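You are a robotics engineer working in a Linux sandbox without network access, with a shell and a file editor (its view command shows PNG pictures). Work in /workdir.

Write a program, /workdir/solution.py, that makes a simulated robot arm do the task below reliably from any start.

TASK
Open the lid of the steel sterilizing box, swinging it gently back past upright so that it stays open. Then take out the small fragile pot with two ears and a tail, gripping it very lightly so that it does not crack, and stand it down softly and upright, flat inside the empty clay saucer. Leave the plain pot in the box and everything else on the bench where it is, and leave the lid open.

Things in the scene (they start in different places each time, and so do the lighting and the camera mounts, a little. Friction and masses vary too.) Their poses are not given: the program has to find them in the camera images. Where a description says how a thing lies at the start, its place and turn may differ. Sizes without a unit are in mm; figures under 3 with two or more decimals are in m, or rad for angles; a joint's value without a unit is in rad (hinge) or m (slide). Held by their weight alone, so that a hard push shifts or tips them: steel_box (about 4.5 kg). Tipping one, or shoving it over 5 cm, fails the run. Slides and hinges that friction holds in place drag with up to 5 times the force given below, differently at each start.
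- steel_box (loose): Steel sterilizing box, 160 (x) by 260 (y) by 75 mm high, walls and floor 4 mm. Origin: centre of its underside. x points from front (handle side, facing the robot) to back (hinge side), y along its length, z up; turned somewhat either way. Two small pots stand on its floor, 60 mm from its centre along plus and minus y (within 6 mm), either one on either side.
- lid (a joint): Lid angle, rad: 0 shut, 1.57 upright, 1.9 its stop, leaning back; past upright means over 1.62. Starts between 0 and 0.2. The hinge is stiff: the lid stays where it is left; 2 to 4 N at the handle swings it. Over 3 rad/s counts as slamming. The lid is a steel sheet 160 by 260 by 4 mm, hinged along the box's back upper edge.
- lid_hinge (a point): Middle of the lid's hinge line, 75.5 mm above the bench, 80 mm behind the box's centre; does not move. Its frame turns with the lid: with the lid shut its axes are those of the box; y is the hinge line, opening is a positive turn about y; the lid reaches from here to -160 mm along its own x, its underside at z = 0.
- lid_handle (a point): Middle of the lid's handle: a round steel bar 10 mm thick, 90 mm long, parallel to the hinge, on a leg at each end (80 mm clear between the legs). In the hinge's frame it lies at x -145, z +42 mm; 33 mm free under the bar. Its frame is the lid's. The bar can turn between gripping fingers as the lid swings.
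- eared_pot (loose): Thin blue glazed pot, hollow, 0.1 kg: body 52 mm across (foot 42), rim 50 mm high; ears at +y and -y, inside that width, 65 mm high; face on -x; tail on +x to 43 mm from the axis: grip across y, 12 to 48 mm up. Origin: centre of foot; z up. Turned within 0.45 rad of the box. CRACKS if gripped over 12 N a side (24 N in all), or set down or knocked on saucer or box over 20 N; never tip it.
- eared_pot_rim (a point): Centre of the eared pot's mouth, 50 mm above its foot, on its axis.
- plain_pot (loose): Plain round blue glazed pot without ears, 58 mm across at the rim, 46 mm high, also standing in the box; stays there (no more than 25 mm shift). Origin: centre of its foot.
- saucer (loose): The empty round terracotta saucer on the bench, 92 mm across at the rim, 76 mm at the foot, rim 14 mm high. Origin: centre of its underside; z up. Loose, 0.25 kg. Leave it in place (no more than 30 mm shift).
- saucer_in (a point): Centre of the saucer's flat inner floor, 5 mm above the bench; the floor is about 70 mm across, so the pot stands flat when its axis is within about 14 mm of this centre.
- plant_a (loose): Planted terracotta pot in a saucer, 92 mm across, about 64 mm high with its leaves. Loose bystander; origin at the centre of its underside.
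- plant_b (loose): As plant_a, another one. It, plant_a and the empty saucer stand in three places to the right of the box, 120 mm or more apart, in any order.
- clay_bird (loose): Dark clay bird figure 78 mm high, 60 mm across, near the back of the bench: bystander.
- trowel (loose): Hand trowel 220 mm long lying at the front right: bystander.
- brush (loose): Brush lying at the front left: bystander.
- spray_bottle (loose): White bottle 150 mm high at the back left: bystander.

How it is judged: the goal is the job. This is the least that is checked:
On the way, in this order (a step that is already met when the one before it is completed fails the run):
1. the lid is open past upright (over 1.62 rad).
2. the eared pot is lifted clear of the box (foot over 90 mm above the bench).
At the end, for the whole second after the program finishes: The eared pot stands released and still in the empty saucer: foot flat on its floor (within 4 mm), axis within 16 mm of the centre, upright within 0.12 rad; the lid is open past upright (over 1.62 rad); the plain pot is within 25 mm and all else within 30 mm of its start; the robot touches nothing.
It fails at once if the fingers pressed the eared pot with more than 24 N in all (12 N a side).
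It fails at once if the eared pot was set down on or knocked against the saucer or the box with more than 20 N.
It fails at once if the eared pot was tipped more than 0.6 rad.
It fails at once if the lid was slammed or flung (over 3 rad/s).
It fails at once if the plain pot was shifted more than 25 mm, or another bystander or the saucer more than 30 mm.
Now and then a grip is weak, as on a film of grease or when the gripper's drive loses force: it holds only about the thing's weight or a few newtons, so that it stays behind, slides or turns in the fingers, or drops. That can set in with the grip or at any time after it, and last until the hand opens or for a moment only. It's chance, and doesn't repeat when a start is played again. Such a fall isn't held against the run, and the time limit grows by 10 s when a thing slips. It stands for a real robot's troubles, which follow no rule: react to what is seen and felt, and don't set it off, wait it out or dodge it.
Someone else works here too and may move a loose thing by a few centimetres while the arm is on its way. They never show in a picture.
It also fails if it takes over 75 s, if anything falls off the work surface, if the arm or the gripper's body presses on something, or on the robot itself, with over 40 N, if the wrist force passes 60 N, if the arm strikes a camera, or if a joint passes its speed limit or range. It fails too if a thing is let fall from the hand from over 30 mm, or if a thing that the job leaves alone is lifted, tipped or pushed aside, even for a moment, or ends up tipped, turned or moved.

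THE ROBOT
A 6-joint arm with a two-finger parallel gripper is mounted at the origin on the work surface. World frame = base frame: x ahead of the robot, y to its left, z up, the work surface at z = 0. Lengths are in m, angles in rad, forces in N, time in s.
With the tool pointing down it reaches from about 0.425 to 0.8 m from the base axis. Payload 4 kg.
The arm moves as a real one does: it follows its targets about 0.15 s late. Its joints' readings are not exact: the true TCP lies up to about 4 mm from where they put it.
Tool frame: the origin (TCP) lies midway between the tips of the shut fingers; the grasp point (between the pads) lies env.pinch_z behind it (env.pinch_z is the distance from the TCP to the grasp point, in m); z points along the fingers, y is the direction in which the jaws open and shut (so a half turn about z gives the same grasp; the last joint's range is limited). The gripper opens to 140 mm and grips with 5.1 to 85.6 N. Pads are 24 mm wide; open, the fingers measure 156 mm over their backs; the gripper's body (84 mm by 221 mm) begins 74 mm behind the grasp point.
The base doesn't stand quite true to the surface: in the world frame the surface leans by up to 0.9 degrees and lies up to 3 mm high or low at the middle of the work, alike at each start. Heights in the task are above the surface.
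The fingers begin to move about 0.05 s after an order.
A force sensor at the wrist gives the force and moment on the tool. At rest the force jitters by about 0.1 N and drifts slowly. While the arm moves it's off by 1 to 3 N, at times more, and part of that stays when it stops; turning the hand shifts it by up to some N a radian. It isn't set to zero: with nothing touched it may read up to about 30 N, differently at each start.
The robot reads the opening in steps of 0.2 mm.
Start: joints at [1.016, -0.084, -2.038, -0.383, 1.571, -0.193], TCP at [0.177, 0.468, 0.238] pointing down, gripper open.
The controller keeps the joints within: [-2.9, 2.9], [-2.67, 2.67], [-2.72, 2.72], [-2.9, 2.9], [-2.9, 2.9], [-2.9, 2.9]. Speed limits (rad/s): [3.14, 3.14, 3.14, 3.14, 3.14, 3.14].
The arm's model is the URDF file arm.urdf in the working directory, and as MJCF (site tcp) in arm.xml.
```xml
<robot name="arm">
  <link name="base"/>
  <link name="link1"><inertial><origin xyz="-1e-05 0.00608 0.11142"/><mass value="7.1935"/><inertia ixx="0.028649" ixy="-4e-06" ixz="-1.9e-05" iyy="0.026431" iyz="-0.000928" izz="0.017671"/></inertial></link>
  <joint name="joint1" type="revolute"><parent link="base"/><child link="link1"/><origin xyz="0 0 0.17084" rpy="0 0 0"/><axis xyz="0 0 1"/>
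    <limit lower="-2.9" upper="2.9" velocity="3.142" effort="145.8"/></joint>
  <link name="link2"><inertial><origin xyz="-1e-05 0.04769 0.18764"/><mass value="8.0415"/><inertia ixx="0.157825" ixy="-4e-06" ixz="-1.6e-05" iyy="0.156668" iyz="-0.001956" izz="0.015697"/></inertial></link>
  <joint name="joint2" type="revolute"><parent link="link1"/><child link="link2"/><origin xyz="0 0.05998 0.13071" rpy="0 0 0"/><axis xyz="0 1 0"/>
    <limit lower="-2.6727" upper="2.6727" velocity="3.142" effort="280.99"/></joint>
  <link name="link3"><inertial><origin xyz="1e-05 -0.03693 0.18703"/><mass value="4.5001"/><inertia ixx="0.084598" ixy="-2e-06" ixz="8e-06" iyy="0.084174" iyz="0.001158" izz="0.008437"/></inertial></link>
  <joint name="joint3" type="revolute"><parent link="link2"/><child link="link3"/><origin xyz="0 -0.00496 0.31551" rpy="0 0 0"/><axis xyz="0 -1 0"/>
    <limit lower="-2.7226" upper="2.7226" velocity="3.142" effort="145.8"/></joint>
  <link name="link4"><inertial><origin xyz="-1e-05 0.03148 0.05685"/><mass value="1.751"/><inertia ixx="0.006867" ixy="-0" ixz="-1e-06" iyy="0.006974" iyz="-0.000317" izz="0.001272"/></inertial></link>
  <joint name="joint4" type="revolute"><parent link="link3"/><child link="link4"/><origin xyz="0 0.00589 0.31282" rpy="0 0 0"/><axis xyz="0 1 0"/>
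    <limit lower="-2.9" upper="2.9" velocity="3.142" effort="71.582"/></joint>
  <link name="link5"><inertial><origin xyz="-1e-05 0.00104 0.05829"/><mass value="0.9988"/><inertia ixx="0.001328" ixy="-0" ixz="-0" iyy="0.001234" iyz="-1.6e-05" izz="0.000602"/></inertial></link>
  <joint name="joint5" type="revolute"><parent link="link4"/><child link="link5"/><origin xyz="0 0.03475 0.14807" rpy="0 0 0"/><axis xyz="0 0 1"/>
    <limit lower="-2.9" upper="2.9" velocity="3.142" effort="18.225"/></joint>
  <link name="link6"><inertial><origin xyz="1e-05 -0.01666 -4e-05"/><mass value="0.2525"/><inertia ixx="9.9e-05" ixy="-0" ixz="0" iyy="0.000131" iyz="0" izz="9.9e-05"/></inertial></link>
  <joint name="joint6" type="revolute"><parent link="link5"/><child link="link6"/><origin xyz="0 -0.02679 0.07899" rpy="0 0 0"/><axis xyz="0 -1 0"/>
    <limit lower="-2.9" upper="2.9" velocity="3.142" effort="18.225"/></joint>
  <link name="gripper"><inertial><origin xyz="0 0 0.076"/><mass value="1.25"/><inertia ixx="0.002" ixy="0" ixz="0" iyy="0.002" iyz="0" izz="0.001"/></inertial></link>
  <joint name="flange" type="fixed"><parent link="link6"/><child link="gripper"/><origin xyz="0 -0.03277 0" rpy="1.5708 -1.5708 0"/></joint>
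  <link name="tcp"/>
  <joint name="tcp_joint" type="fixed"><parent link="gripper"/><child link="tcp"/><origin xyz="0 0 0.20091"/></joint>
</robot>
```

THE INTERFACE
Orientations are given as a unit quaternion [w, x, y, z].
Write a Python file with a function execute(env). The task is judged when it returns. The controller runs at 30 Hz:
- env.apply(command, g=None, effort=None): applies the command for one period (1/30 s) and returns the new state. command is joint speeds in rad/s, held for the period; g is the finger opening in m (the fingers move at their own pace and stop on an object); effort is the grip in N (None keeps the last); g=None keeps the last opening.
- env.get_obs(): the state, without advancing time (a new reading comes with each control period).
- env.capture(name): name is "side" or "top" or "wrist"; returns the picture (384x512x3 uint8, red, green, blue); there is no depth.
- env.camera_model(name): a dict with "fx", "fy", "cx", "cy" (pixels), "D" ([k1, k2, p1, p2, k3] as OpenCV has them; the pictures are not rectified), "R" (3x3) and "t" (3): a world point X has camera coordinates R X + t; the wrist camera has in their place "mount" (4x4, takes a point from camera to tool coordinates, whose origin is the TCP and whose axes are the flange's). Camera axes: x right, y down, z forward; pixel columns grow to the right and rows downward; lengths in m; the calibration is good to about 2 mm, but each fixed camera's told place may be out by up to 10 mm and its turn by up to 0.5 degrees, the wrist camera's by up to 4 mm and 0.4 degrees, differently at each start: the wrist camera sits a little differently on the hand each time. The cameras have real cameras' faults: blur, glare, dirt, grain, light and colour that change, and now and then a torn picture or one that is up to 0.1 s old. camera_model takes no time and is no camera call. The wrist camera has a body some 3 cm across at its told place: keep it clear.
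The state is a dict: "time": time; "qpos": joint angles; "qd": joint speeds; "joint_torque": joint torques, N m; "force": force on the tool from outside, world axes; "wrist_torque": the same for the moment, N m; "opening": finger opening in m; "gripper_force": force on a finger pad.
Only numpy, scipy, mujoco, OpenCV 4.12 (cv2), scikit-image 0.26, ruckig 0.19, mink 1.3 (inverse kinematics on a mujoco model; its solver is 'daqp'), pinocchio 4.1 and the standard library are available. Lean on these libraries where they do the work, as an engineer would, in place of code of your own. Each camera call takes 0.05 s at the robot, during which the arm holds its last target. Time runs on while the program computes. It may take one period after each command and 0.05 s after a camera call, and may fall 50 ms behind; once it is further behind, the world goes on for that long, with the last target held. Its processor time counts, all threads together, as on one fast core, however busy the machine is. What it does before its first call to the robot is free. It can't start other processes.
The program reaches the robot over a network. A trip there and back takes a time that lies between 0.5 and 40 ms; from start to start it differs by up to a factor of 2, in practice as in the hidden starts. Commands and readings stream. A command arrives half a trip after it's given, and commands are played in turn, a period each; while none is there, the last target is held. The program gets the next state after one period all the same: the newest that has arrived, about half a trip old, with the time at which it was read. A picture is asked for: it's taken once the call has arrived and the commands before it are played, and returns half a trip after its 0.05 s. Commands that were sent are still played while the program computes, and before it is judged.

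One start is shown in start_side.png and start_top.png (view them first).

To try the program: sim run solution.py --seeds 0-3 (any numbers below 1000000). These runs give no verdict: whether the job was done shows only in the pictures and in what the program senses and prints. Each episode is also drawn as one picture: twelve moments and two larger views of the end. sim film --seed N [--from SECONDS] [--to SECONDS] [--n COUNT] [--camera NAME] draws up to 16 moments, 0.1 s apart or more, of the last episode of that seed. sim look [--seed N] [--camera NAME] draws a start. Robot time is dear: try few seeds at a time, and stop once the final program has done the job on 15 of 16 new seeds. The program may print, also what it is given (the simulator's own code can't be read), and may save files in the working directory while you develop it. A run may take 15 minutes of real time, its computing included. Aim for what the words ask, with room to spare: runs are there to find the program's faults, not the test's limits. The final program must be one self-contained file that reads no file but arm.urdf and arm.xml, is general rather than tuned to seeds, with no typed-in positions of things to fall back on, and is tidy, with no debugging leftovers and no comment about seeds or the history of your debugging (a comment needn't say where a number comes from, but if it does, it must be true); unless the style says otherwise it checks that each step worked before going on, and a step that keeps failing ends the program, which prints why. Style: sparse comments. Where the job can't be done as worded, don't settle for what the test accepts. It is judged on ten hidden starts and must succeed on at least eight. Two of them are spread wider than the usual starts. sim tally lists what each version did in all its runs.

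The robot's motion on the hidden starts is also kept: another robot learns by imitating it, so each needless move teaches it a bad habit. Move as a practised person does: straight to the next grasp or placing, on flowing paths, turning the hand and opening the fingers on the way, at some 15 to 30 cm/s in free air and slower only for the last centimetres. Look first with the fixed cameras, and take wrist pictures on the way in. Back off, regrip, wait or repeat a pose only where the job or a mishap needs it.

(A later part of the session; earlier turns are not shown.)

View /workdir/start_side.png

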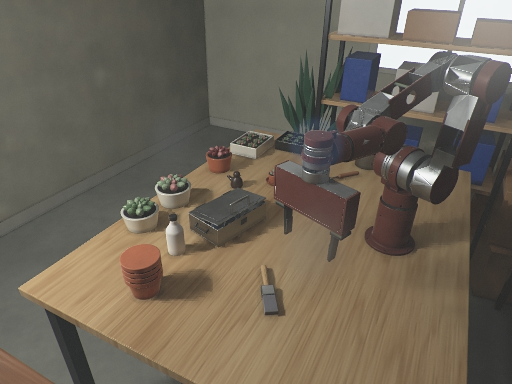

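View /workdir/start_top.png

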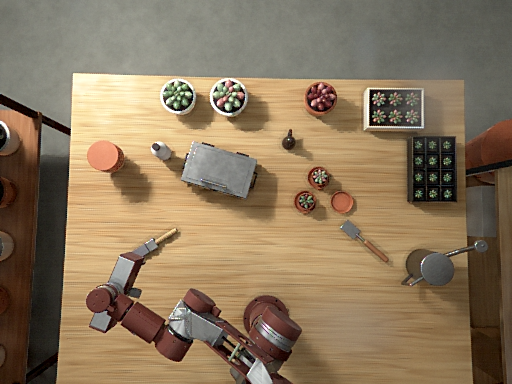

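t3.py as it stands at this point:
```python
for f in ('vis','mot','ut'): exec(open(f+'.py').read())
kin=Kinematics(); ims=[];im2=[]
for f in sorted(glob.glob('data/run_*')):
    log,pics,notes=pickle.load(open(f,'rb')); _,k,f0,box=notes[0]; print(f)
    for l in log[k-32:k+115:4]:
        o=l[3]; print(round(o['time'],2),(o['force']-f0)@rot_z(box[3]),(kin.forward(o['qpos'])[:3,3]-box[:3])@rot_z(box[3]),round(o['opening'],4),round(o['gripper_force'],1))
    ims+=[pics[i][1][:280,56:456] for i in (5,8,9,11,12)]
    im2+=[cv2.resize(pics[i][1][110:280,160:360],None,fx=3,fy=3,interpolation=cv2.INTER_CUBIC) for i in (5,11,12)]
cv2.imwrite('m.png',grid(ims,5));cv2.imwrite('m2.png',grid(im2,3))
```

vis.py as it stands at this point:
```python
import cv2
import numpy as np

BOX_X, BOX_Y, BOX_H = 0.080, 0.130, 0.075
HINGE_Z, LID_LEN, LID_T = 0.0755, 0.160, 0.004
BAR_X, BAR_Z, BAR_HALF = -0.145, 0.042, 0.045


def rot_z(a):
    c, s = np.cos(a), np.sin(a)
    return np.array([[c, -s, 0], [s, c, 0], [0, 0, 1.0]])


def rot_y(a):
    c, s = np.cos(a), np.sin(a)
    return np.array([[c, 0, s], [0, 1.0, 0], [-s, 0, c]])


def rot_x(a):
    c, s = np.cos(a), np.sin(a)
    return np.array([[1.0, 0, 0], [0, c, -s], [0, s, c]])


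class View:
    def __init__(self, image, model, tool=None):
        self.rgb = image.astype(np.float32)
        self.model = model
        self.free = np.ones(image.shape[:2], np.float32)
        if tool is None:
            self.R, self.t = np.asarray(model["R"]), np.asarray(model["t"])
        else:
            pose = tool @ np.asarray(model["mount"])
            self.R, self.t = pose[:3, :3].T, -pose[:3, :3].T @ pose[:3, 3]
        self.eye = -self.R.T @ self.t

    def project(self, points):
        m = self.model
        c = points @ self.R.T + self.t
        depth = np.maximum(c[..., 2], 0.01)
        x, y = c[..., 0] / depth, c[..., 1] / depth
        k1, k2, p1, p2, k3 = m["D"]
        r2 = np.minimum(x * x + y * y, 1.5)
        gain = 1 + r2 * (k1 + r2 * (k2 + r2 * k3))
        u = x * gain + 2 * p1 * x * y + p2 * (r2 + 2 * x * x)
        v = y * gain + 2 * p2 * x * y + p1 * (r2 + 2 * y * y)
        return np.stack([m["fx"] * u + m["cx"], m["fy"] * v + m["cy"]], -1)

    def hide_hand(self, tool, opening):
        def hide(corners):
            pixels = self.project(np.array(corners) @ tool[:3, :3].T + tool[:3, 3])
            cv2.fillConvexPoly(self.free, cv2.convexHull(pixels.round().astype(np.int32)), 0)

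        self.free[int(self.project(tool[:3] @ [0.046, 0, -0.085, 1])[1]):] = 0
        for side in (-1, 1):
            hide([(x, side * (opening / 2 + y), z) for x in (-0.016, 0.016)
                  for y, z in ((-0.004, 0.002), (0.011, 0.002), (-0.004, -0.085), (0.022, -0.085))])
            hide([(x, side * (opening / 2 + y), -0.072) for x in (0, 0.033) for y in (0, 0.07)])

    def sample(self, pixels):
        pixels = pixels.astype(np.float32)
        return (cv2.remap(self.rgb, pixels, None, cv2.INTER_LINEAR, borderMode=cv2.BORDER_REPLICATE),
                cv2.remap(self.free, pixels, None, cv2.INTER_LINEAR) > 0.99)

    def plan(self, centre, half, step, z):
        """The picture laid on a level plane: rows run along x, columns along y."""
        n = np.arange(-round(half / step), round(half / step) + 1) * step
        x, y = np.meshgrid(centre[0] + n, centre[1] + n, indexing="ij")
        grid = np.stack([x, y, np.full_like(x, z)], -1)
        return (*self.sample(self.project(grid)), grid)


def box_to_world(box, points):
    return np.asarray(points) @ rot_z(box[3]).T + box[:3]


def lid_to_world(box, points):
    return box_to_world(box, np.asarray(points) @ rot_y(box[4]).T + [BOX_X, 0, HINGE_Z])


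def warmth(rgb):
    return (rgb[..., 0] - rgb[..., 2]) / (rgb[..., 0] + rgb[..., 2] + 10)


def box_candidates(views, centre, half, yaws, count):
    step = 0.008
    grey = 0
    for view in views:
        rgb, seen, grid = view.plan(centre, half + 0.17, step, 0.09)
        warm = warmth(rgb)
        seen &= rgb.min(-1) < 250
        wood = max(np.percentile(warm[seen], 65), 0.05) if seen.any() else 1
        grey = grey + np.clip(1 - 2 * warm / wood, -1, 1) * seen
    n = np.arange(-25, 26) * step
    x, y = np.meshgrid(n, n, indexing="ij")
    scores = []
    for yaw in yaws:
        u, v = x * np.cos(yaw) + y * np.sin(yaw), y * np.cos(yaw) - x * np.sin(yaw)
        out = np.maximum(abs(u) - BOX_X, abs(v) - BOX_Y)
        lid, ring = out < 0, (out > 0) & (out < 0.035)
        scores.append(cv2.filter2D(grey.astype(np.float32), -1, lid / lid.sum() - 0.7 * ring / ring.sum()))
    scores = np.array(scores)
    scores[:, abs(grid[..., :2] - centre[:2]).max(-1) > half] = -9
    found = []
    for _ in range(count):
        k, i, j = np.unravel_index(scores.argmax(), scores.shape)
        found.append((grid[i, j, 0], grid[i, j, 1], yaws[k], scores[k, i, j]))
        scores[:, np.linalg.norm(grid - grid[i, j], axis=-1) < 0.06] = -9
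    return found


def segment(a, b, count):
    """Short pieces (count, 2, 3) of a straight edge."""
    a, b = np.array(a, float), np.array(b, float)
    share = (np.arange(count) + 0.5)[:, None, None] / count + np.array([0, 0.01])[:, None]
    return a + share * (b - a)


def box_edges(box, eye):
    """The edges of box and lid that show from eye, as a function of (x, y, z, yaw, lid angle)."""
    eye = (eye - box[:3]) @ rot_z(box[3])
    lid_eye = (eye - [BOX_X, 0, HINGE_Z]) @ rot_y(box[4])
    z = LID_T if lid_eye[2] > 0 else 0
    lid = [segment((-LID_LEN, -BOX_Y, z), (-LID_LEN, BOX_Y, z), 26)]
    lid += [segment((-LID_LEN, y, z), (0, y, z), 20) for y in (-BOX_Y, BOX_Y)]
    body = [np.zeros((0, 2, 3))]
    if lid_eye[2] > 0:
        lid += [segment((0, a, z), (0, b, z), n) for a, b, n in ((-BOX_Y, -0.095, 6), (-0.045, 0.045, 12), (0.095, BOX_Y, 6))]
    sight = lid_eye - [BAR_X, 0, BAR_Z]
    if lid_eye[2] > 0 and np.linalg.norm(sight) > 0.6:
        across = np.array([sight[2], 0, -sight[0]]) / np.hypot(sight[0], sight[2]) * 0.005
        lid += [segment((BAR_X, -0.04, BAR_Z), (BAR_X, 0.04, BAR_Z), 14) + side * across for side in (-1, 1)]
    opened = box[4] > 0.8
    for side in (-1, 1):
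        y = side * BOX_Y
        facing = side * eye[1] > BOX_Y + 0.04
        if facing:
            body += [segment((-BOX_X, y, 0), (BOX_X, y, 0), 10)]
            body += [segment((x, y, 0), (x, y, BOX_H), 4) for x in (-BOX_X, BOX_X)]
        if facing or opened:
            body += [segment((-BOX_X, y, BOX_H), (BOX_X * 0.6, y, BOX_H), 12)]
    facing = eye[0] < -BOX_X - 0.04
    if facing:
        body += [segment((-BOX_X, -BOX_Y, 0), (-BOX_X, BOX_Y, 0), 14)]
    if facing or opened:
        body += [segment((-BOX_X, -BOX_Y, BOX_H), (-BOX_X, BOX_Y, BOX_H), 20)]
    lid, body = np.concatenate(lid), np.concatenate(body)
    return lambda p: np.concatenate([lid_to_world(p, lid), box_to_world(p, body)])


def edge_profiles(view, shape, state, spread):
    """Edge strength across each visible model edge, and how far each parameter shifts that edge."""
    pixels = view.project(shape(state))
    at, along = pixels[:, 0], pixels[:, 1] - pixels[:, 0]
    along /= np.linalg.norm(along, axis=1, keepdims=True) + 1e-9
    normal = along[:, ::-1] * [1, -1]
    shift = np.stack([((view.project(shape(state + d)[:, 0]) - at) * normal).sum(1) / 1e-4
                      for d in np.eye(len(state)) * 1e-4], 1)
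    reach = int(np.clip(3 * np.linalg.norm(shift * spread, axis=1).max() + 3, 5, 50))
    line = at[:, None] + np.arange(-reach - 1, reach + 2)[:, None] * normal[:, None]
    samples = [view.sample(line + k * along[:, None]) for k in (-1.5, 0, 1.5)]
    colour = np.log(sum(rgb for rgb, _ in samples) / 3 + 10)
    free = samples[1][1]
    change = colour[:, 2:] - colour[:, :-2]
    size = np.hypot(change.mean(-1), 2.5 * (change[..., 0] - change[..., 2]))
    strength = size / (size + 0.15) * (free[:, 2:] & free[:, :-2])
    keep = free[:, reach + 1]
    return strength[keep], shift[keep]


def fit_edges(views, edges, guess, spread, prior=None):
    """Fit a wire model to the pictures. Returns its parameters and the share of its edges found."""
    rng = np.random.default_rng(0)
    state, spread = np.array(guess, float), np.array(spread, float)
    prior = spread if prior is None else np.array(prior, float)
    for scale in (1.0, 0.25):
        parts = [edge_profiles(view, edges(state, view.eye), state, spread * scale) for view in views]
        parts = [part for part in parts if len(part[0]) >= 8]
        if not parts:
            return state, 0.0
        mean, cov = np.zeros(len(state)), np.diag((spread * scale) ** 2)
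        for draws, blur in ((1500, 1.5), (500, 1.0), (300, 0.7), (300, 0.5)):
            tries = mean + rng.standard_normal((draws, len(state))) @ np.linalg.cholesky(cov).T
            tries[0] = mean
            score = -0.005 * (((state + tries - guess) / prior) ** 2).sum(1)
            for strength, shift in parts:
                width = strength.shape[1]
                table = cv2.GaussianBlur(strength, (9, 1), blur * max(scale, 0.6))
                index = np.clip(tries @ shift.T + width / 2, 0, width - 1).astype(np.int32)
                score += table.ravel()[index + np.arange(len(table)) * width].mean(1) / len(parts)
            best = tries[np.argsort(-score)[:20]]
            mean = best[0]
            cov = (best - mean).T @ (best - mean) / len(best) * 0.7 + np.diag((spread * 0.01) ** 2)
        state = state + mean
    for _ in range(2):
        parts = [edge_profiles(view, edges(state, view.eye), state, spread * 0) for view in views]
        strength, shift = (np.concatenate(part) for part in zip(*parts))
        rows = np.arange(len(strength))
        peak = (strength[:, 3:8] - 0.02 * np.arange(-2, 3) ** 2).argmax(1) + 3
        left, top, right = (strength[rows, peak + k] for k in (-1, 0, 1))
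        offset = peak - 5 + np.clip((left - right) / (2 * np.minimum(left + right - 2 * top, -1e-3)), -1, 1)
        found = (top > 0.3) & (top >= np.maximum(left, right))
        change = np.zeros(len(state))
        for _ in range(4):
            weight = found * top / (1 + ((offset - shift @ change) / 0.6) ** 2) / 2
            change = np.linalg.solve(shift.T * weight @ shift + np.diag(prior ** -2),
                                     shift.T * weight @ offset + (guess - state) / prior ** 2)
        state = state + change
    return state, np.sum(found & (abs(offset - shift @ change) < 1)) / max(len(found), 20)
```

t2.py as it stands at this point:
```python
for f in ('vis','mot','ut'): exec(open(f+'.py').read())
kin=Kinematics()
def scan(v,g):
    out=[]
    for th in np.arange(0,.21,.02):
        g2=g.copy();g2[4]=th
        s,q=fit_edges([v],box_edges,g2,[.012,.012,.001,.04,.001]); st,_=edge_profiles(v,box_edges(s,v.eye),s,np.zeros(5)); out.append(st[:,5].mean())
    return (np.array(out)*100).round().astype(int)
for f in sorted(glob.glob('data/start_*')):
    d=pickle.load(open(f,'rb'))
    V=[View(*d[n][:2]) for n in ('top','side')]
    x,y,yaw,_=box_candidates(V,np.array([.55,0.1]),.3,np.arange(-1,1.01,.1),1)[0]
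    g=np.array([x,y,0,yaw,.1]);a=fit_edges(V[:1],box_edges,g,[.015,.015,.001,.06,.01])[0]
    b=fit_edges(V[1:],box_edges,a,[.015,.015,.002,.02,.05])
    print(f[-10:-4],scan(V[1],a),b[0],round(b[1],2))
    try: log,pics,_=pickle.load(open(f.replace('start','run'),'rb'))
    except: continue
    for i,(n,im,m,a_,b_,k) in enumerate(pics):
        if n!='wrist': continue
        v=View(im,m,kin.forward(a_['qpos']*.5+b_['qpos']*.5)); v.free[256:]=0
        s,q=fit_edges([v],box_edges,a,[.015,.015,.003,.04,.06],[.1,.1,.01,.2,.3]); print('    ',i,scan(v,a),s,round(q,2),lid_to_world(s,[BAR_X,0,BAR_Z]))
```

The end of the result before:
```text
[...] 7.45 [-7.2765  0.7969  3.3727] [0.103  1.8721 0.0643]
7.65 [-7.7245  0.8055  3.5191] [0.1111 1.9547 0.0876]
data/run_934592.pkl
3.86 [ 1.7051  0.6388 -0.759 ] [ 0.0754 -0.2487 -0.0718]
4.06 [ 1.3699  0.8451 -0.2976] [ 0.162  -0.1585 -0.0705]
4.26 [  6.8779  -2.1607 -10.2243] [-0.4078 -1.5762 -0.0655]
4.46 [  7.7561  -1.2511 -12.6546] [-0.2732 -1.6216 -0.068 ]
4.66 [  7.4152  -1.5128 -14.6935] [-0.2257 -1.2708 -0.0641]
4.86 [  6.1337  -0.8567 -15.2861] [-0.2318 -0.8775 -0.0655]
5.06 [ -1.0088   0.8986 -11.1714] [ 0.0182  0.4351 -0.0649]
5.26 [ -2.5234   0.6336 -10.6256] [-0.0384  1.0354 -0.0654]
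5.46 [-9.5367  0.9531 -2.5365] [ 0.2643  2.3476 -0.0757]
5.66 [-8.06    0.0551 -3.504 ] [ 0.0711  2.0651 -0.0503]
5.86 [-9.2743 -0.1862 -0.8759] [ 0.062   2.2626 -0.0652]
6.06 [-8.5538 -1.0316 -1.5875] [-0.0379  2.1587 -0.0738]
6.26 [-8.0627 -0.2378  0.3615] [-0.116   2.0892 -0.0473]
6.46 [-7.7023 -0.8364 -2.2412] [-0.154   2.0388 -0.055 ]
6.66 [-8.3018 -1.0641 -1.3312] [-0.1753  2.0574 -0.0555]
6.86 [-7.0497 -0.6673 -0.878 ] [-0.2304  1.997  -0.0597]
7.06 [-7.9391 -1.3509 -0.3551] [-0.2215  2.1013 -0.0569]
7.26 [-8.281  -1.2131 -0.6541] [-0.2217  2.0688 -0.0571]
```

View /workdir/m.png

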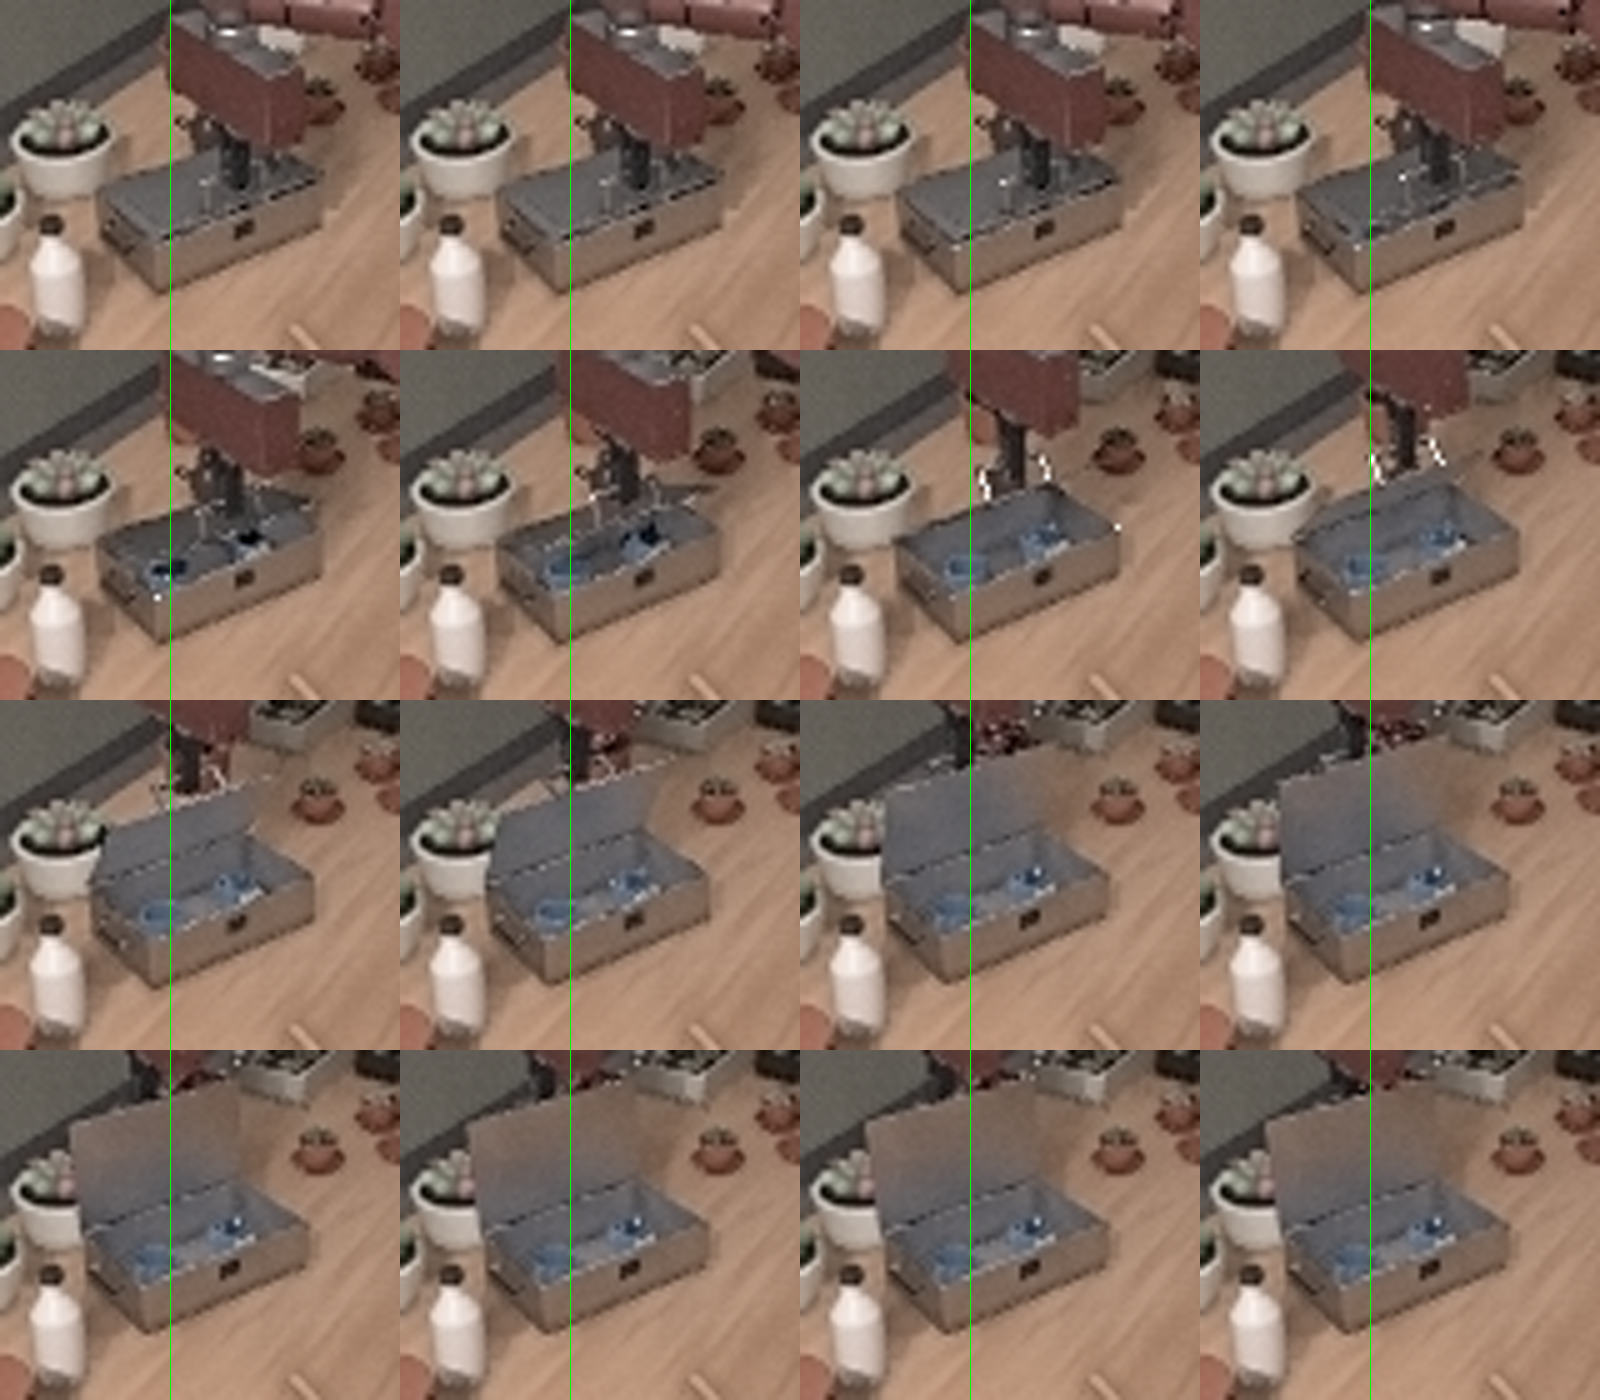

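```bash
cd /workdir; cat > t5.py <<'E'
for f in ('vis','mot','ut'): exec(open(f+'.py').read())
kin=Kinematics()
def J(q):
    kin.forward(q); mujoco.mj_comPos(kin.model,kin.data); j=np.zeros((6,6)); mujoco.mj_jacSite(kin.model,kin.data,j[:3],j[3:],0); return j
for f in sorted(glob.glob('data/run_*')):
    log,pics,notes=pickle.load(open(f,'rb')); _,k,f0,box=notes[0]; print(f)
    qc=START_JOINTS+np.cumsum([l[0] for l in log],0)/30
    m0=np.mean([l[3]['wrist_torque'] for l in log[k-40:k-30]],0)
    for i in (k-32,k-1,k+96):
        o=log[i][3]; T=kin.forward(o['qpos']); F=o['force']-f0; M=o['wrist_torque']-m0+np.cross(-T[:3,2]*.2009,F)
        tau=J(o['qpos']).T@np.r_[F,M]; dq=o['qpos']-qc[i]
        print(o['qpos'].round(2),tau.round(1),(dq*1000).round(1),(tau/dq).round())
    K=np.array([2000,2000,1500,500,200,200])
E
python t5.py
```

```text
data/run_154028.pkl
[ 0.2   0.44 -1.89 -0.77  1.57 -0.91] [ 0.2  0.1 -0.1  0.   0.   0. ] [ 1.1 -1.7 -2.4 -1.3 -0.2  1.3] [ 225.  -44.   39.  -30. -183.    5.]
[ 0.2   0.44 -1.89 -0.76  1.58 -0.91] [ 2.8 -0.1 -1.8  1.1  1.1  0.1] [ 2.   0.1 -0.6  1.3  4.6  0.9] [ 1401. -1467.  2791.   809.   241.   158.]
[ 0.04  0.74 -1.14 -0.4   1.53 -1.08] [  2.1 -15.6  11.2  -5.    0.6  -0.1] [ 0.5 -7.  10.1 -8.9 -1.3 -0.2] [4652. 2224. 1113.  556. -429.  529.]
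data/run_444761.pkl
[ 0.19  0.14 -2.32 -0.88  1.57 -1.64] [ 0.1  0.  -0.   0.   0.  -0. ] [-1.2  1.3  2.3  0.3 -0.2 -8.5] [-43.  28. -10.  70. -22.   0.]
[ 0.2   0.13 -2.32 -0.88  1.57 -1.63] [-0.3  1.2  0.8 -0.4  0.1 -0.2] [ 0.4  0.6  0.4 -1.1  0.3  0. ] [  -826.   1834.   1917.    336.    306. -16498.]
[ 0.21  0.56 -1.41 -0.39  1.57 -1.61] [ 1.2 -1.  -1.6  1.7  0.1 -0.1] [ 1.2  1.9 -5.4  0.6  0.1  0.4] [ 960. -532.  294. 2803. 1234. -166.]
data/run_934592.pkl
[ 0.33  0.04 -2.34 -0.77  1.56 -1.9 ] [-0.1 -0.  -0.   0.  -0.   0. ] [ 1.5 -3.2  0.3  5.6 -1.1  6.2] [-83.   3. -11.   1.   9.   1.]
[ 0.33  0.04 -2.34 -0.78  1.56 -1.9 ] [ 0.5  0.1  0.2 -0.1  0.3  0.1] [ 0.5  0.6  0.2 -1.1  1.6  0.6] [ 871.  201. 1003.   61.  175.  129.]
[ 0.43  0.49 -1.51 -0.42  1.57 -1.8 ] [-1.5  1.6 -3.7  2.6 -0.9  0. ] [-1.4  3.4 -3.6  1.6 -3.4 -0.1] [1069.  485. 1029. 1635.  264. -280.]
```

```bash
cd /workdir; python - <<'E'
s=open('vis.py').read()
s=s.replace("self.free[int(self.project(tool[:3] @ [0.046, 0, -0.085, 1])[1]):] = 0","self.free[258:] = 0")
s=s.replace("""            hide([(x, side * (opening / 2 + y), -0.072) for x in (0, 0.033) for y in (0, 0.07)])
""","""            hide([(x, side * (opening / 2 + y), -0.09) for x in (0, 0.019) for y in (0, 0.07)])
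""")
s=s.replace("((-0.004, 0.002), (0.011, 0.002), (-0.004, -0.085), (0.022, -0.085))","((-0.003, 0), (0.010, 0), (-0.003, -0.09), (0.019, -0.09))").replace("for x in (-0.016, 0.016)","for x in (-0.015, 0.015)")
s+='''

def refit_box(view, box, angle_spread=0.03):
    """Fit the box near its last known place, and farther off if it has been moved."""
    best, quality = box, 0.0
    for dx, dy in ((0, 0), (1, 1), (1, -1), (-1, 1), (-1, -1)):
        guess = box + [0.025 * dx, 0.025 * dy, 0, 0, 0]
        fit, found = fit_edges([view], box_edges, guess, [0.012, 0.012, 0.003, 0.04, angle_spread],
                               [0.1, 0.1, 0.004, 0.3, 1.3 * angle_spread])
        if found > quality + 0.03:
            best, quality = fit, found
        if quality > 0.82:
            break
    return best, quality


def blueness(rgb):
    return -warmth(rgb)


def redness(rgb):
    return (rgb[..., 0] - rgb[..., 1]) / (rgb[..., 0] + rgb[..., 1] + 10)


def find_discs(view, tint, centre, half, z, radius, count, allowed=None):
    """Centres and contrast of the discs of a tint that stand out most on a level plane."""
    step = radius / 8
    rgb, seen, grid = view.plan(centre, half + 1.6 * radius, step, z)
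    value, seen = (tint(rgb) * seen).astype(np.float32), seen.astype(np.float32)
    r = np.hypot(*np.mgrid[-13:14, -13:14]) / 8
    means, shares = [], []
    for zone in (r < 0.55, (r >= 0.55) & (r < 0.9), (r > 1.2) & (r < 1.6)):
        shares.append(cv2.filter2D(seen, -1, zone / zone.sum()))
        means.append(cv2.filter2D(value, -1, zone / zone.sum()) / np.maximum(shares[-1], 0.05))
    score = np.minimum(means[0], means[1]) + 0.5 * (means[1] - means[2]) - means[2]
    score[(np.min(shares, 0) < 0.3) | (abs(grid[..., :2] - centre[:2]).max(-1) > half)] = -1
    if allowed is not None:
        score[~allowed(grid)] = -1
    found = []
    for _ in range(count):
        at = np.unravel_index(score.argmax(), score.shape)
        found.append((grid[at], score[at] / 1.5))
        score[np.linalg.norm(grid - grid[at], axis=-1) < 1.9 * radius] = -1
    return found


def polar(view, tint, centre, angles, radii):
    rays = np.stack([np.cos(angles), np.sin(angles), 0 * angles], 1)
    rgb, seen = view.sample(view.project(centre + rays[:, None] * radii[:, None]))
    return tint(rgb), seen


def fit_rim(view, tint, centre, radius):
    """Centre and radius of a level circle bounding a tint, and the share of it that was seen."""
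    angles = np.linspace(0, 2 * np.pi, 60, endpoint=False)
    design = np.stack([np.cos(angles), np.sin(angles), np.ones(60)], 1)
    centre, fitted, rows = np.array(centre), radius, np.arange(60)
    for reach in (0.35, 0.25, 0.15):
        radii = fitted * (1 + np.linspace(-reach, reach, 31))
        value, seen = polar(view, tint, centre, angles, radii)
        fall = -np.gradient(cv2.GaussianBlur(value, (0, 0), 0.8 / reach, sigmaY=0.5), axis=1)
        peak = fall.argmax(1)
        good = seen[:, 5:26].all(1) & seen[rows, peak] & (peak > 1) & (peak < 29)
        if good.sum() < 10:
            return centre, fitted, 0.0
        good &= fall[rows, peak] > 0.3 * np.median(fall[rows, peak][good])
        offset, change = radii[peak] - fitted, np.zeros(3)
        stiff = np.diag([0.01, 0.01, 0.3 if good.sum() > 30 else 5])
        for scale in (0.15, 0.08, 0.05, 0.04):
            weight = good / (1 + ((offset - design @ change) / (scale * radius)) ** 2) ** 2
            change = np.linalg.solve(design.T * weight @ design + stiff,
                                     design.T * weight @ offset + stiff @ [0, 0, radius - fitted])
        centre[:2] += change[:2]
        fitted += change[2]
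    return centre, fitted, np.mean(good & (abs(offset - design @ change) < 0.07 * radius))


def find_tail(view, foot, heading, span):
    """Direction of the strongest narrow blue spur beside a pot, and its contrast."""
    angles = heading + np.arange(-span - 0.45, span + 0.451, 0.05)
    value, seen = polar(view, blueness, foot + [0, 0, TAIL_Z], angles, np.linspace(0.034, 0.041, 5))
    ring, seen = np.convolve(value.mean(1), np.ones(3) / 3, "same"), seen.all(1)
    spur = (ring[9:-9] - np.maximum(ring[1:-17], ring[17:-1])) * (seen[9:-9] & seen[1:-17] & seen[17:-1])
    return angles[9 + spur.argmax()], spur.max()
'''
s=s.replace("BAR_X, BAR_Z, BAR_HALF = -0.145, 0.042, 0.045","BAR_X, BAR_Z = -0.145, 0.042\nPOT_R, POT_H, TAIL_Z = 0.026, 0.050, 0.035\nSAUCER_R, SAUCER_H = 0.046, 0.014")
open('vis.py','w').write(s)
E
cat > t4.py <<'E'
for f in ('vis','mot','ut'): exec(open(f+'.py').read())
kin=Kinematics(); ims=[];im2=[]
for f in sorted(glob.glob('data/run_*')):
    log,pics,notes=pickle.load(open(f,'rb')); _,k,f0,box=notes[0]; print(f)
    for i in (2,3,4):
        v=mk(pics[i]); s,q=refit_box(v,box); print(i,s,q); v.rgb*=(.6+.4*v.free[...,None]); im2.append(draw(v,box_edges(s,v.eye)(s)[:,0],2,(80,280,130,410)))
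    for i in (5,6,8,9,10,11,12):
        v=mk(pics[i]); g=box.copy(); g[4]=1.8;s,q=refit_box(v,g,.08); print(i,s,round(q,2),end=' ')
        if i==6: print();continue
        t=time.time()
        for c,sc in sorted(find_discs(v,blueness,box,.12,.052,.027,2),key=lambda a:a[0][1]):
            c,r,q=fit_rim(v,blueness,c,.027)
            print('|',c[:2],'%.2f r%.1f q%.2f'%(sc,r*1000,q),[np.round(find_tail(v,c-[0,0,.05+dz],box[3],.7),2).tolist() for dz in (0.01,0,-.01)],end=' ')
        print(round(time.time()-t,3))
cv2.imwrite('m2.png',grid(im2,3)[:1600])
for f in sorted(glob.glob('data/start_*')):
    d=pickle.load(open(f,'rb')); v=View(*d['top'][:2]); t=time.time()
    F=find_discs(v,redness,np.array([.55,-.2]),.3,.01,.044,3); print(f,F,fit_rim(v,redness,F[0][0],.046),round(time.time()-t,3))
E
python t4.py
```

View /workdir/m2.png

```text
data/run_154028.pkl
2 [ 0.6108  0.1867  0.002  -0.467   0.0632] 0.8842105263157894
3 [ 0.6114  0.1837  0.0034 -0.4647  0.0771] 0.8833333333333333
4 [ 0.6124  0.1835  0.002  -0.4584  0.0848] 0.8928571428571429
5 [ 0.6024  0.1851  0.0017 -0.4484  1.865 ] 0.73 | [0.6169 0.1188] 0.21 r25.3 q0.87 [[-0.41, -0.01], [-1.16, -0.0], [-1.16, -0.0]] | [0.6712 0.2251] 0.24 r27.2 q1.00 [[-0.06, -0.02], [-0.16, -0.02], [-0.26, -0.01]] 0.007
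6 [ 0.6273  0.1912 -0.0014 -0.4432  1.6718] 0.79 
8 [ 0.6415  0.1725  0.0018 -0.4248  1.6509] 0.65 | [0.6216 0.1164] 0.19 r27.2 q0.58 [[-1.16, -0.0], [-1.16, -0.0], [-1.16, -0.0]] | [0.6724 0.2255] 0.20 r27.7 q1.00 [[-1.16, 0.01], [-1.16, 0.01], [-1.11, 0.01]] 0.006
9 [ 0.6391  0.1749  0.0058 -0.4434  1.6423] 0.72 | [0.6171 0.1233] 0.16 r25.4 q0.97 [[-0.21, 0.07], [-0.16, 0.07], [-0.11, 0.07]] | [0.67   0.2291] 0.20 r27.3 q1.00 [[-1.16, 0.0], [-1.16, 0.0], [-1.16, 0.0]] 0.006
10 [ 0.6264  0.1813  0.0055 -0.435   1.7474] 0.38 | [0.6146 0.1238] 0.17 r25.3 q0.98 [[-0.26, 0.13], [-0.16, 0.13], [-0.06, 0.13]] | [0.6688 0.2322] 0.20 r29.7 q1.00 [[-0.71, -0.0], [-0.71, 0.0], [-0.71, 0.0]] 0.006
11 [ 0.6399  0.175   0.0044 -0.45    1.6145] 0.59 | [0.6138 0.1234] 0.16 r24.8 q0.97 [[-0.26, 0.13], [-0.16, 0.13], [-0.06, 0.13]] | [0.6687 0.2324] 0.20 r29.3 q1.00 [[-0.91, 0.0], [-0.91, 0.0], [-1.16, 0.0]] 0.006
12 [ 0.6375  0.1747  0.0049 -0.4461  1.6447] 0.68 | [0.6138 0.1246] 0.19 r25.8 q0.97 [[-0.21, 0.14], [-0.26, 0.12], [-0.26, 0.11]] | [0.6704 0.2306] 0.21 r27.9 q1.00 [[-0.76, -0.01], [-0.81, -0.01], [-0.26, -0.0]] 0.006
data/run_444761.pkl
2 [0.4997 0.2021 0.0024 0.2632 0.0836] 0.6216216216216216
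3 [0.5008 0.1995 0.0029 0.265  0.1065] 0.8360655737704918
4 [0.5002 0.1994 0.0032 0.267  0.1155] 0.875
5 [0.4952 0.1957 0.0021 0.255  1.803 ] 0.75 | [0.5071 0.135 ] 0.21 r24.5 q1.00 [[0.95, -0.02], [0.95, 0.03], [0.95, 0.05]] | [0.4849 0.2559] 0.21 r25.4 q0.93 [[0.35, -0.04], [0.95, -0.03], [0.95, -0.01]] 0.006
6 [0.489  0.1871 0.003  0.2532 1.8378] 0.78 
8 [0.4992 0.1986 0.0036 0.2744 1.8171] 0.72 | [0.5099 0.1343] 0.20 r24.0 q0.85 [[-0.45, -0.0], [-0.45, -0.0], [-0.45, -0.0]] | [0.4833 0.2521] 0.18 r21.3 q1.00 [[0.15, 0.09], [0.15, 0.1], [0.15, 0.11]] 0.006
9 [0.4968 0.1983 0.008  0.2562 1.8044] 0.81 | [0.5056 0.1367] 0.20 r25.1 q1.00 [[0.2, -0.0], [0.25, -0.0], [0.2, -0.0]] | [0.481  0.2554] 0.20 r21.9 q1.00 [[0.1, 0.12], [0.1, 0.12], [0.1, 0.12]] 0.006
10 [0.4963 0.1961 0.0038 0.2615 1.7916] 0.83 | [0.506  0.1375] 0.19 r25.9 q1.00 [[0.35, -0.0], [0.4, -0.0], [0.45, -0.01]] | [0.4807 0.2589] 0.19 r25.0 q0.98 [[0.1, 0.12], [0.1, 0.12], [0.05, 0.13]] 0.006
11 [0.4962 0.1946 0.0015 0.2682 1.7902] 0.72 | [0.5059 0.1381] 0.19 r26.1 q1.00 [[0.35, -0.0], [0.4, -0.0], [0.35, -0.0]] | [0.4808 0.2587] 0.19 r25.3 q1.00 [[0.1, 0.12], [0.1, 0.12], [0.05, 0.12]] 0.006
12 [0.4965 0.1961 0.0003 0.2683 1.8048] 0.82 | [0.5051 0.1372] 0.23 r26.9 q1.00 [[0.2, 0.0], [0.25, 0.0], [0.25, 0.0]] | [0.482  0.2548] 0.14 r25.0 q0.68 [[0.3, 0.09], [0.1, 0.07], [-0.05, 0.07]] 0.006
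data/run_934592.pkl
2 [0.4368 0.2703 0.0053 0.6619 0.1545] 0.8082191780821918
3 [0.439  0.2676 0.005  0.6628 0.1805] 0.9661016949152542
4 [0.4392 0.2675 0.0038 0.6662 0.1857] 0.9821428571428571
5 [0.4368 0.2635 0.005  0.664  1.796 ] 0.86 | [0.4748 0.2088] 0.18 r22.2 q0.97 [[-0.04, -0.02], [0.01, 0.01], [1.36, 0.03]] | [0.3982 0.309 ] 0.24 r25.6 q1.00 [[0.66, -0.02], [1.36, -0.01], [-0.04, 0.01]] 0.006
6 [0.4286 0.2717 0.0022 0.6643 1.8313] 0.73 
8 [0.4752 0.2448 0.0038 0.6204 1.6292] 0.84 | [0.4599 0.2088] 0.18 r25.2 q0.67 [[0.61, 0.04], [0.71, 0.05], [0.81, 0.06]] | [0.3897 0.3157] 0.18 r25.7 q0.83 [[0.31, 0.04], [0.31, 0.04], [0.31, 0.04]] 0.006
9 [0.4344 0.2677 0.0036 0.6655 1.8044] 0.86 | [0.4744 0.2164] 0.18 r24.0 q1.00 [[0.51, 0.08], [0.61, 0.08], [0.71, 0.08]] | [0.3959 0.3138] 0.20 r27.2 q1.00 [[-0.04, 0.01], [-0.04, 0.01], [-0.04, 0.01]] 0.006
10 [0.4349 0.2685 0.003  0.6653 1.7975] 0.85 | [0.475  0.2118] 0.18 r25.4 q1.00 [[0.66, 0.09], [0.76, 0.09], [0.86, 0.09]] | [0.3956 0.314 ] 0.19 r27.1 q0.98 [[0.06, 0.01], [0.06, 0.01], [0.06, 0.01]] 0.006
11 [0.4342 0.271  0.0051 0.6566 1.7962] 0.82 | [0.474  0.2112] 0.18 r24.4 q1.00 [[0.71, 0.07], [0.91, 0.07], [1.01, 0.09]] | [0.3956 0.3139] 0.16 r26.9 q1.00 [[0.16, 0.0], [0.16, 0.01], [0.16, 0.01]] 0.006
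12 [0.4346 0.2686 0.0036 0.6687 1.7822] 0.81 | [0.4709 0.2153] 0.16 r24.7 q1.00 [[0.61, 0.06], [0.56, 0.06], [0.56, 0.06]] | [0.3939 0.313 ] 0.21 r25.4 q0.70 [[0.76, -0.01], [0.81, -0.01], [0.81, -0.0]] 0.006
data/start_018822.pkl [(array([ 0.4785, -0.2825,  0.01  ]), np.float32(0.12325207)), (array([ 0.847, -0.2  ,  0.01 ]), np.float32(0.047433097)), (array([ 0.5775, -0.3595,  0.01  ]), np.float32(0.041247893))] (array([ 0.4773, -0.2859,  0.01  ]), np.float64(0.044743905712126136), np.float64(0.9666666666666667)) 0.008
data/start_154028.pkl [(array([ 0.5225, -0.288 ,  0.01  ]), np.float32(0.12320921)), (array([ 0.5885, -0.1725,  0.01  ]), np.float32(0.05552295)), (array([ 0.594 , -0.3705,  0.01  ]), np.float32(0.045845274))] (array([ 0.5259, -0.2951,  0.01  ]), np.float64(0.04484557329880103), np.float64(0.9166666666666666)) 0.007
data/start_228032.pkl [(array([ 0.528 , -0.3265,  0.01  ]), np.float32(0.13580312)), (array([ 0.605 , -0.1285,  0.01  ]), np.float32(0.07322837)), (array([ 0.8415, -0.255 ,  0.01  ]), np.float32(0.05891339))] (array([ 0.5257, -0.3325,  0.01  ]), np.float64(0.04536613583726465), np.float64(1.0)) 0.007
data/start_312323.pkl [(array([ 0.6765, -0.2055,  0.01  ]), np.float32(0.1646773)), (array([ 0.847, -0.2  ,  0.01 ]), np.float32(0.07106339)), (array([ 0.5225, -0.2825,  0.01  ]), np.float32(0.049656186))] (array([ 0.6728, -0.2072,  0.01  ]), np.float64(0.044509912998370225), np.float64(1.0)) 0.007
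data/start_314228.pkl [(array([ 0.5885, -0.3375,  0.01  ]), np.float32(0.16503726)), (array([ 0.8415, -0.233 ,  0.01  ]), np.float32(0.06530908)), (array([ 0.473 , -0.1725,  0.01  ]), np.float32(0.06242359))] (array([ 0.5908, -0.3441,  0.01  ]), np.float64(0.04486903429873929), np.float64(1.0)) 0.007
data/start_364283.pkl [(array([ 0.55 , -0.387,  0.01 ]), np.float32(0.15019706)), (array([ 0.44  , -0.1175,  0.01  ]), np.float32(0.07420496)), (array([ 0.616, -0.2  ,  0.01 ]), np.float32(0.068996556))] (array([ 0.5497, -0.3954,  0.01  ]), np.float64(0.04579320096579284), np.float64(1.0)) 0.007
data/start_398304.pkl [(array([ 0.4455, -0.354 ,  0.01  ]), np.float32(0.15218955)), (array([ 0.5665, -0.0075,  0.01  ]), np.float32(0.058453068)), (array([ 0.847 , -0.4915,  0.01  ]), np.float32(0.055413485))] (array([ 0.4452, -0.3589,  0.01  ]), np.float64(0.044959390715677484), np.float64(1.0)) 0.007
data/start_444761.pkl [(array([ 0.484 , -0.2495,  0.01  ]), np.float32(0.16946344)), (array([ 0.5665, -0.3375,  0.01  ]), np.float32(0.07355579)), (array([ 0.5775, -0.178 ,  0.01  ]), np.float32(0.07304766))] (array([ 0.4844, -0.2569,  0.01  ]), np.float64(0.04512350509676262), np.float64(0.95)) 0.007
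data/start_632574.pkl [(array([ 0.5225, -0.1395,  0.01  ]), np.float32(0.16933024)), (array([ 0.55  , -0.2825,  0.01  ]), np.float32(0.09597234)), (array([ 0.781 , -0.0625,  0.01  ]), np.float32(0.08166792))] (array([ 0.5279, -0.1345,  0.01  ]), np.float64(0.043753067604973134), np.float64(0.85)) 0.007
data/start_673842.pkl [(array([ 0.539, -0.167,  0.01 ]), np.float32(0.15602292)), (array([ 0.847 , -0.2055,  0.01  ]), np.float32(0.09233316)), (array([ 0.561 , -0.0295,  0.01  ]), np.float32(0.06375266))] (array([ 0.54  , -0.1738,  0.01  ]), np.float64(0.04497817965933018), np.float64(0.9833333333333333)) 0.007
data/start_691365.pkl [(array([ 0.594, -0.266,  0.01 ]), np.float32(0.18001807)), (array([ 0.616 , -0.0955,  0.01  ]), np.float32(0.07914131)), (array([ 0.847 , -0.2385,  0.01  ]), np.float32(0.065705776))] (array([ 0.5926, -0.2714,  0.01  ]), np.float64(0.04413374958692571), np.float64(0.85)) 0.007
data/start_934592.pkl [(array([ 0.6545, -0.2385,  0.01  ]), np.float32(0.16703658)), (array([ 0.847, -0.178,  0.01 ]), np.float32(0.11484348)), (array([ 0.7205, -0.068 ,  0.01  ]), np.float32(0.09498552))] (array([ 0.6497, -0.2424,  0.01  ]), np.float64(0.04460712894238423), np.float64(1.0)) 0.007
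```

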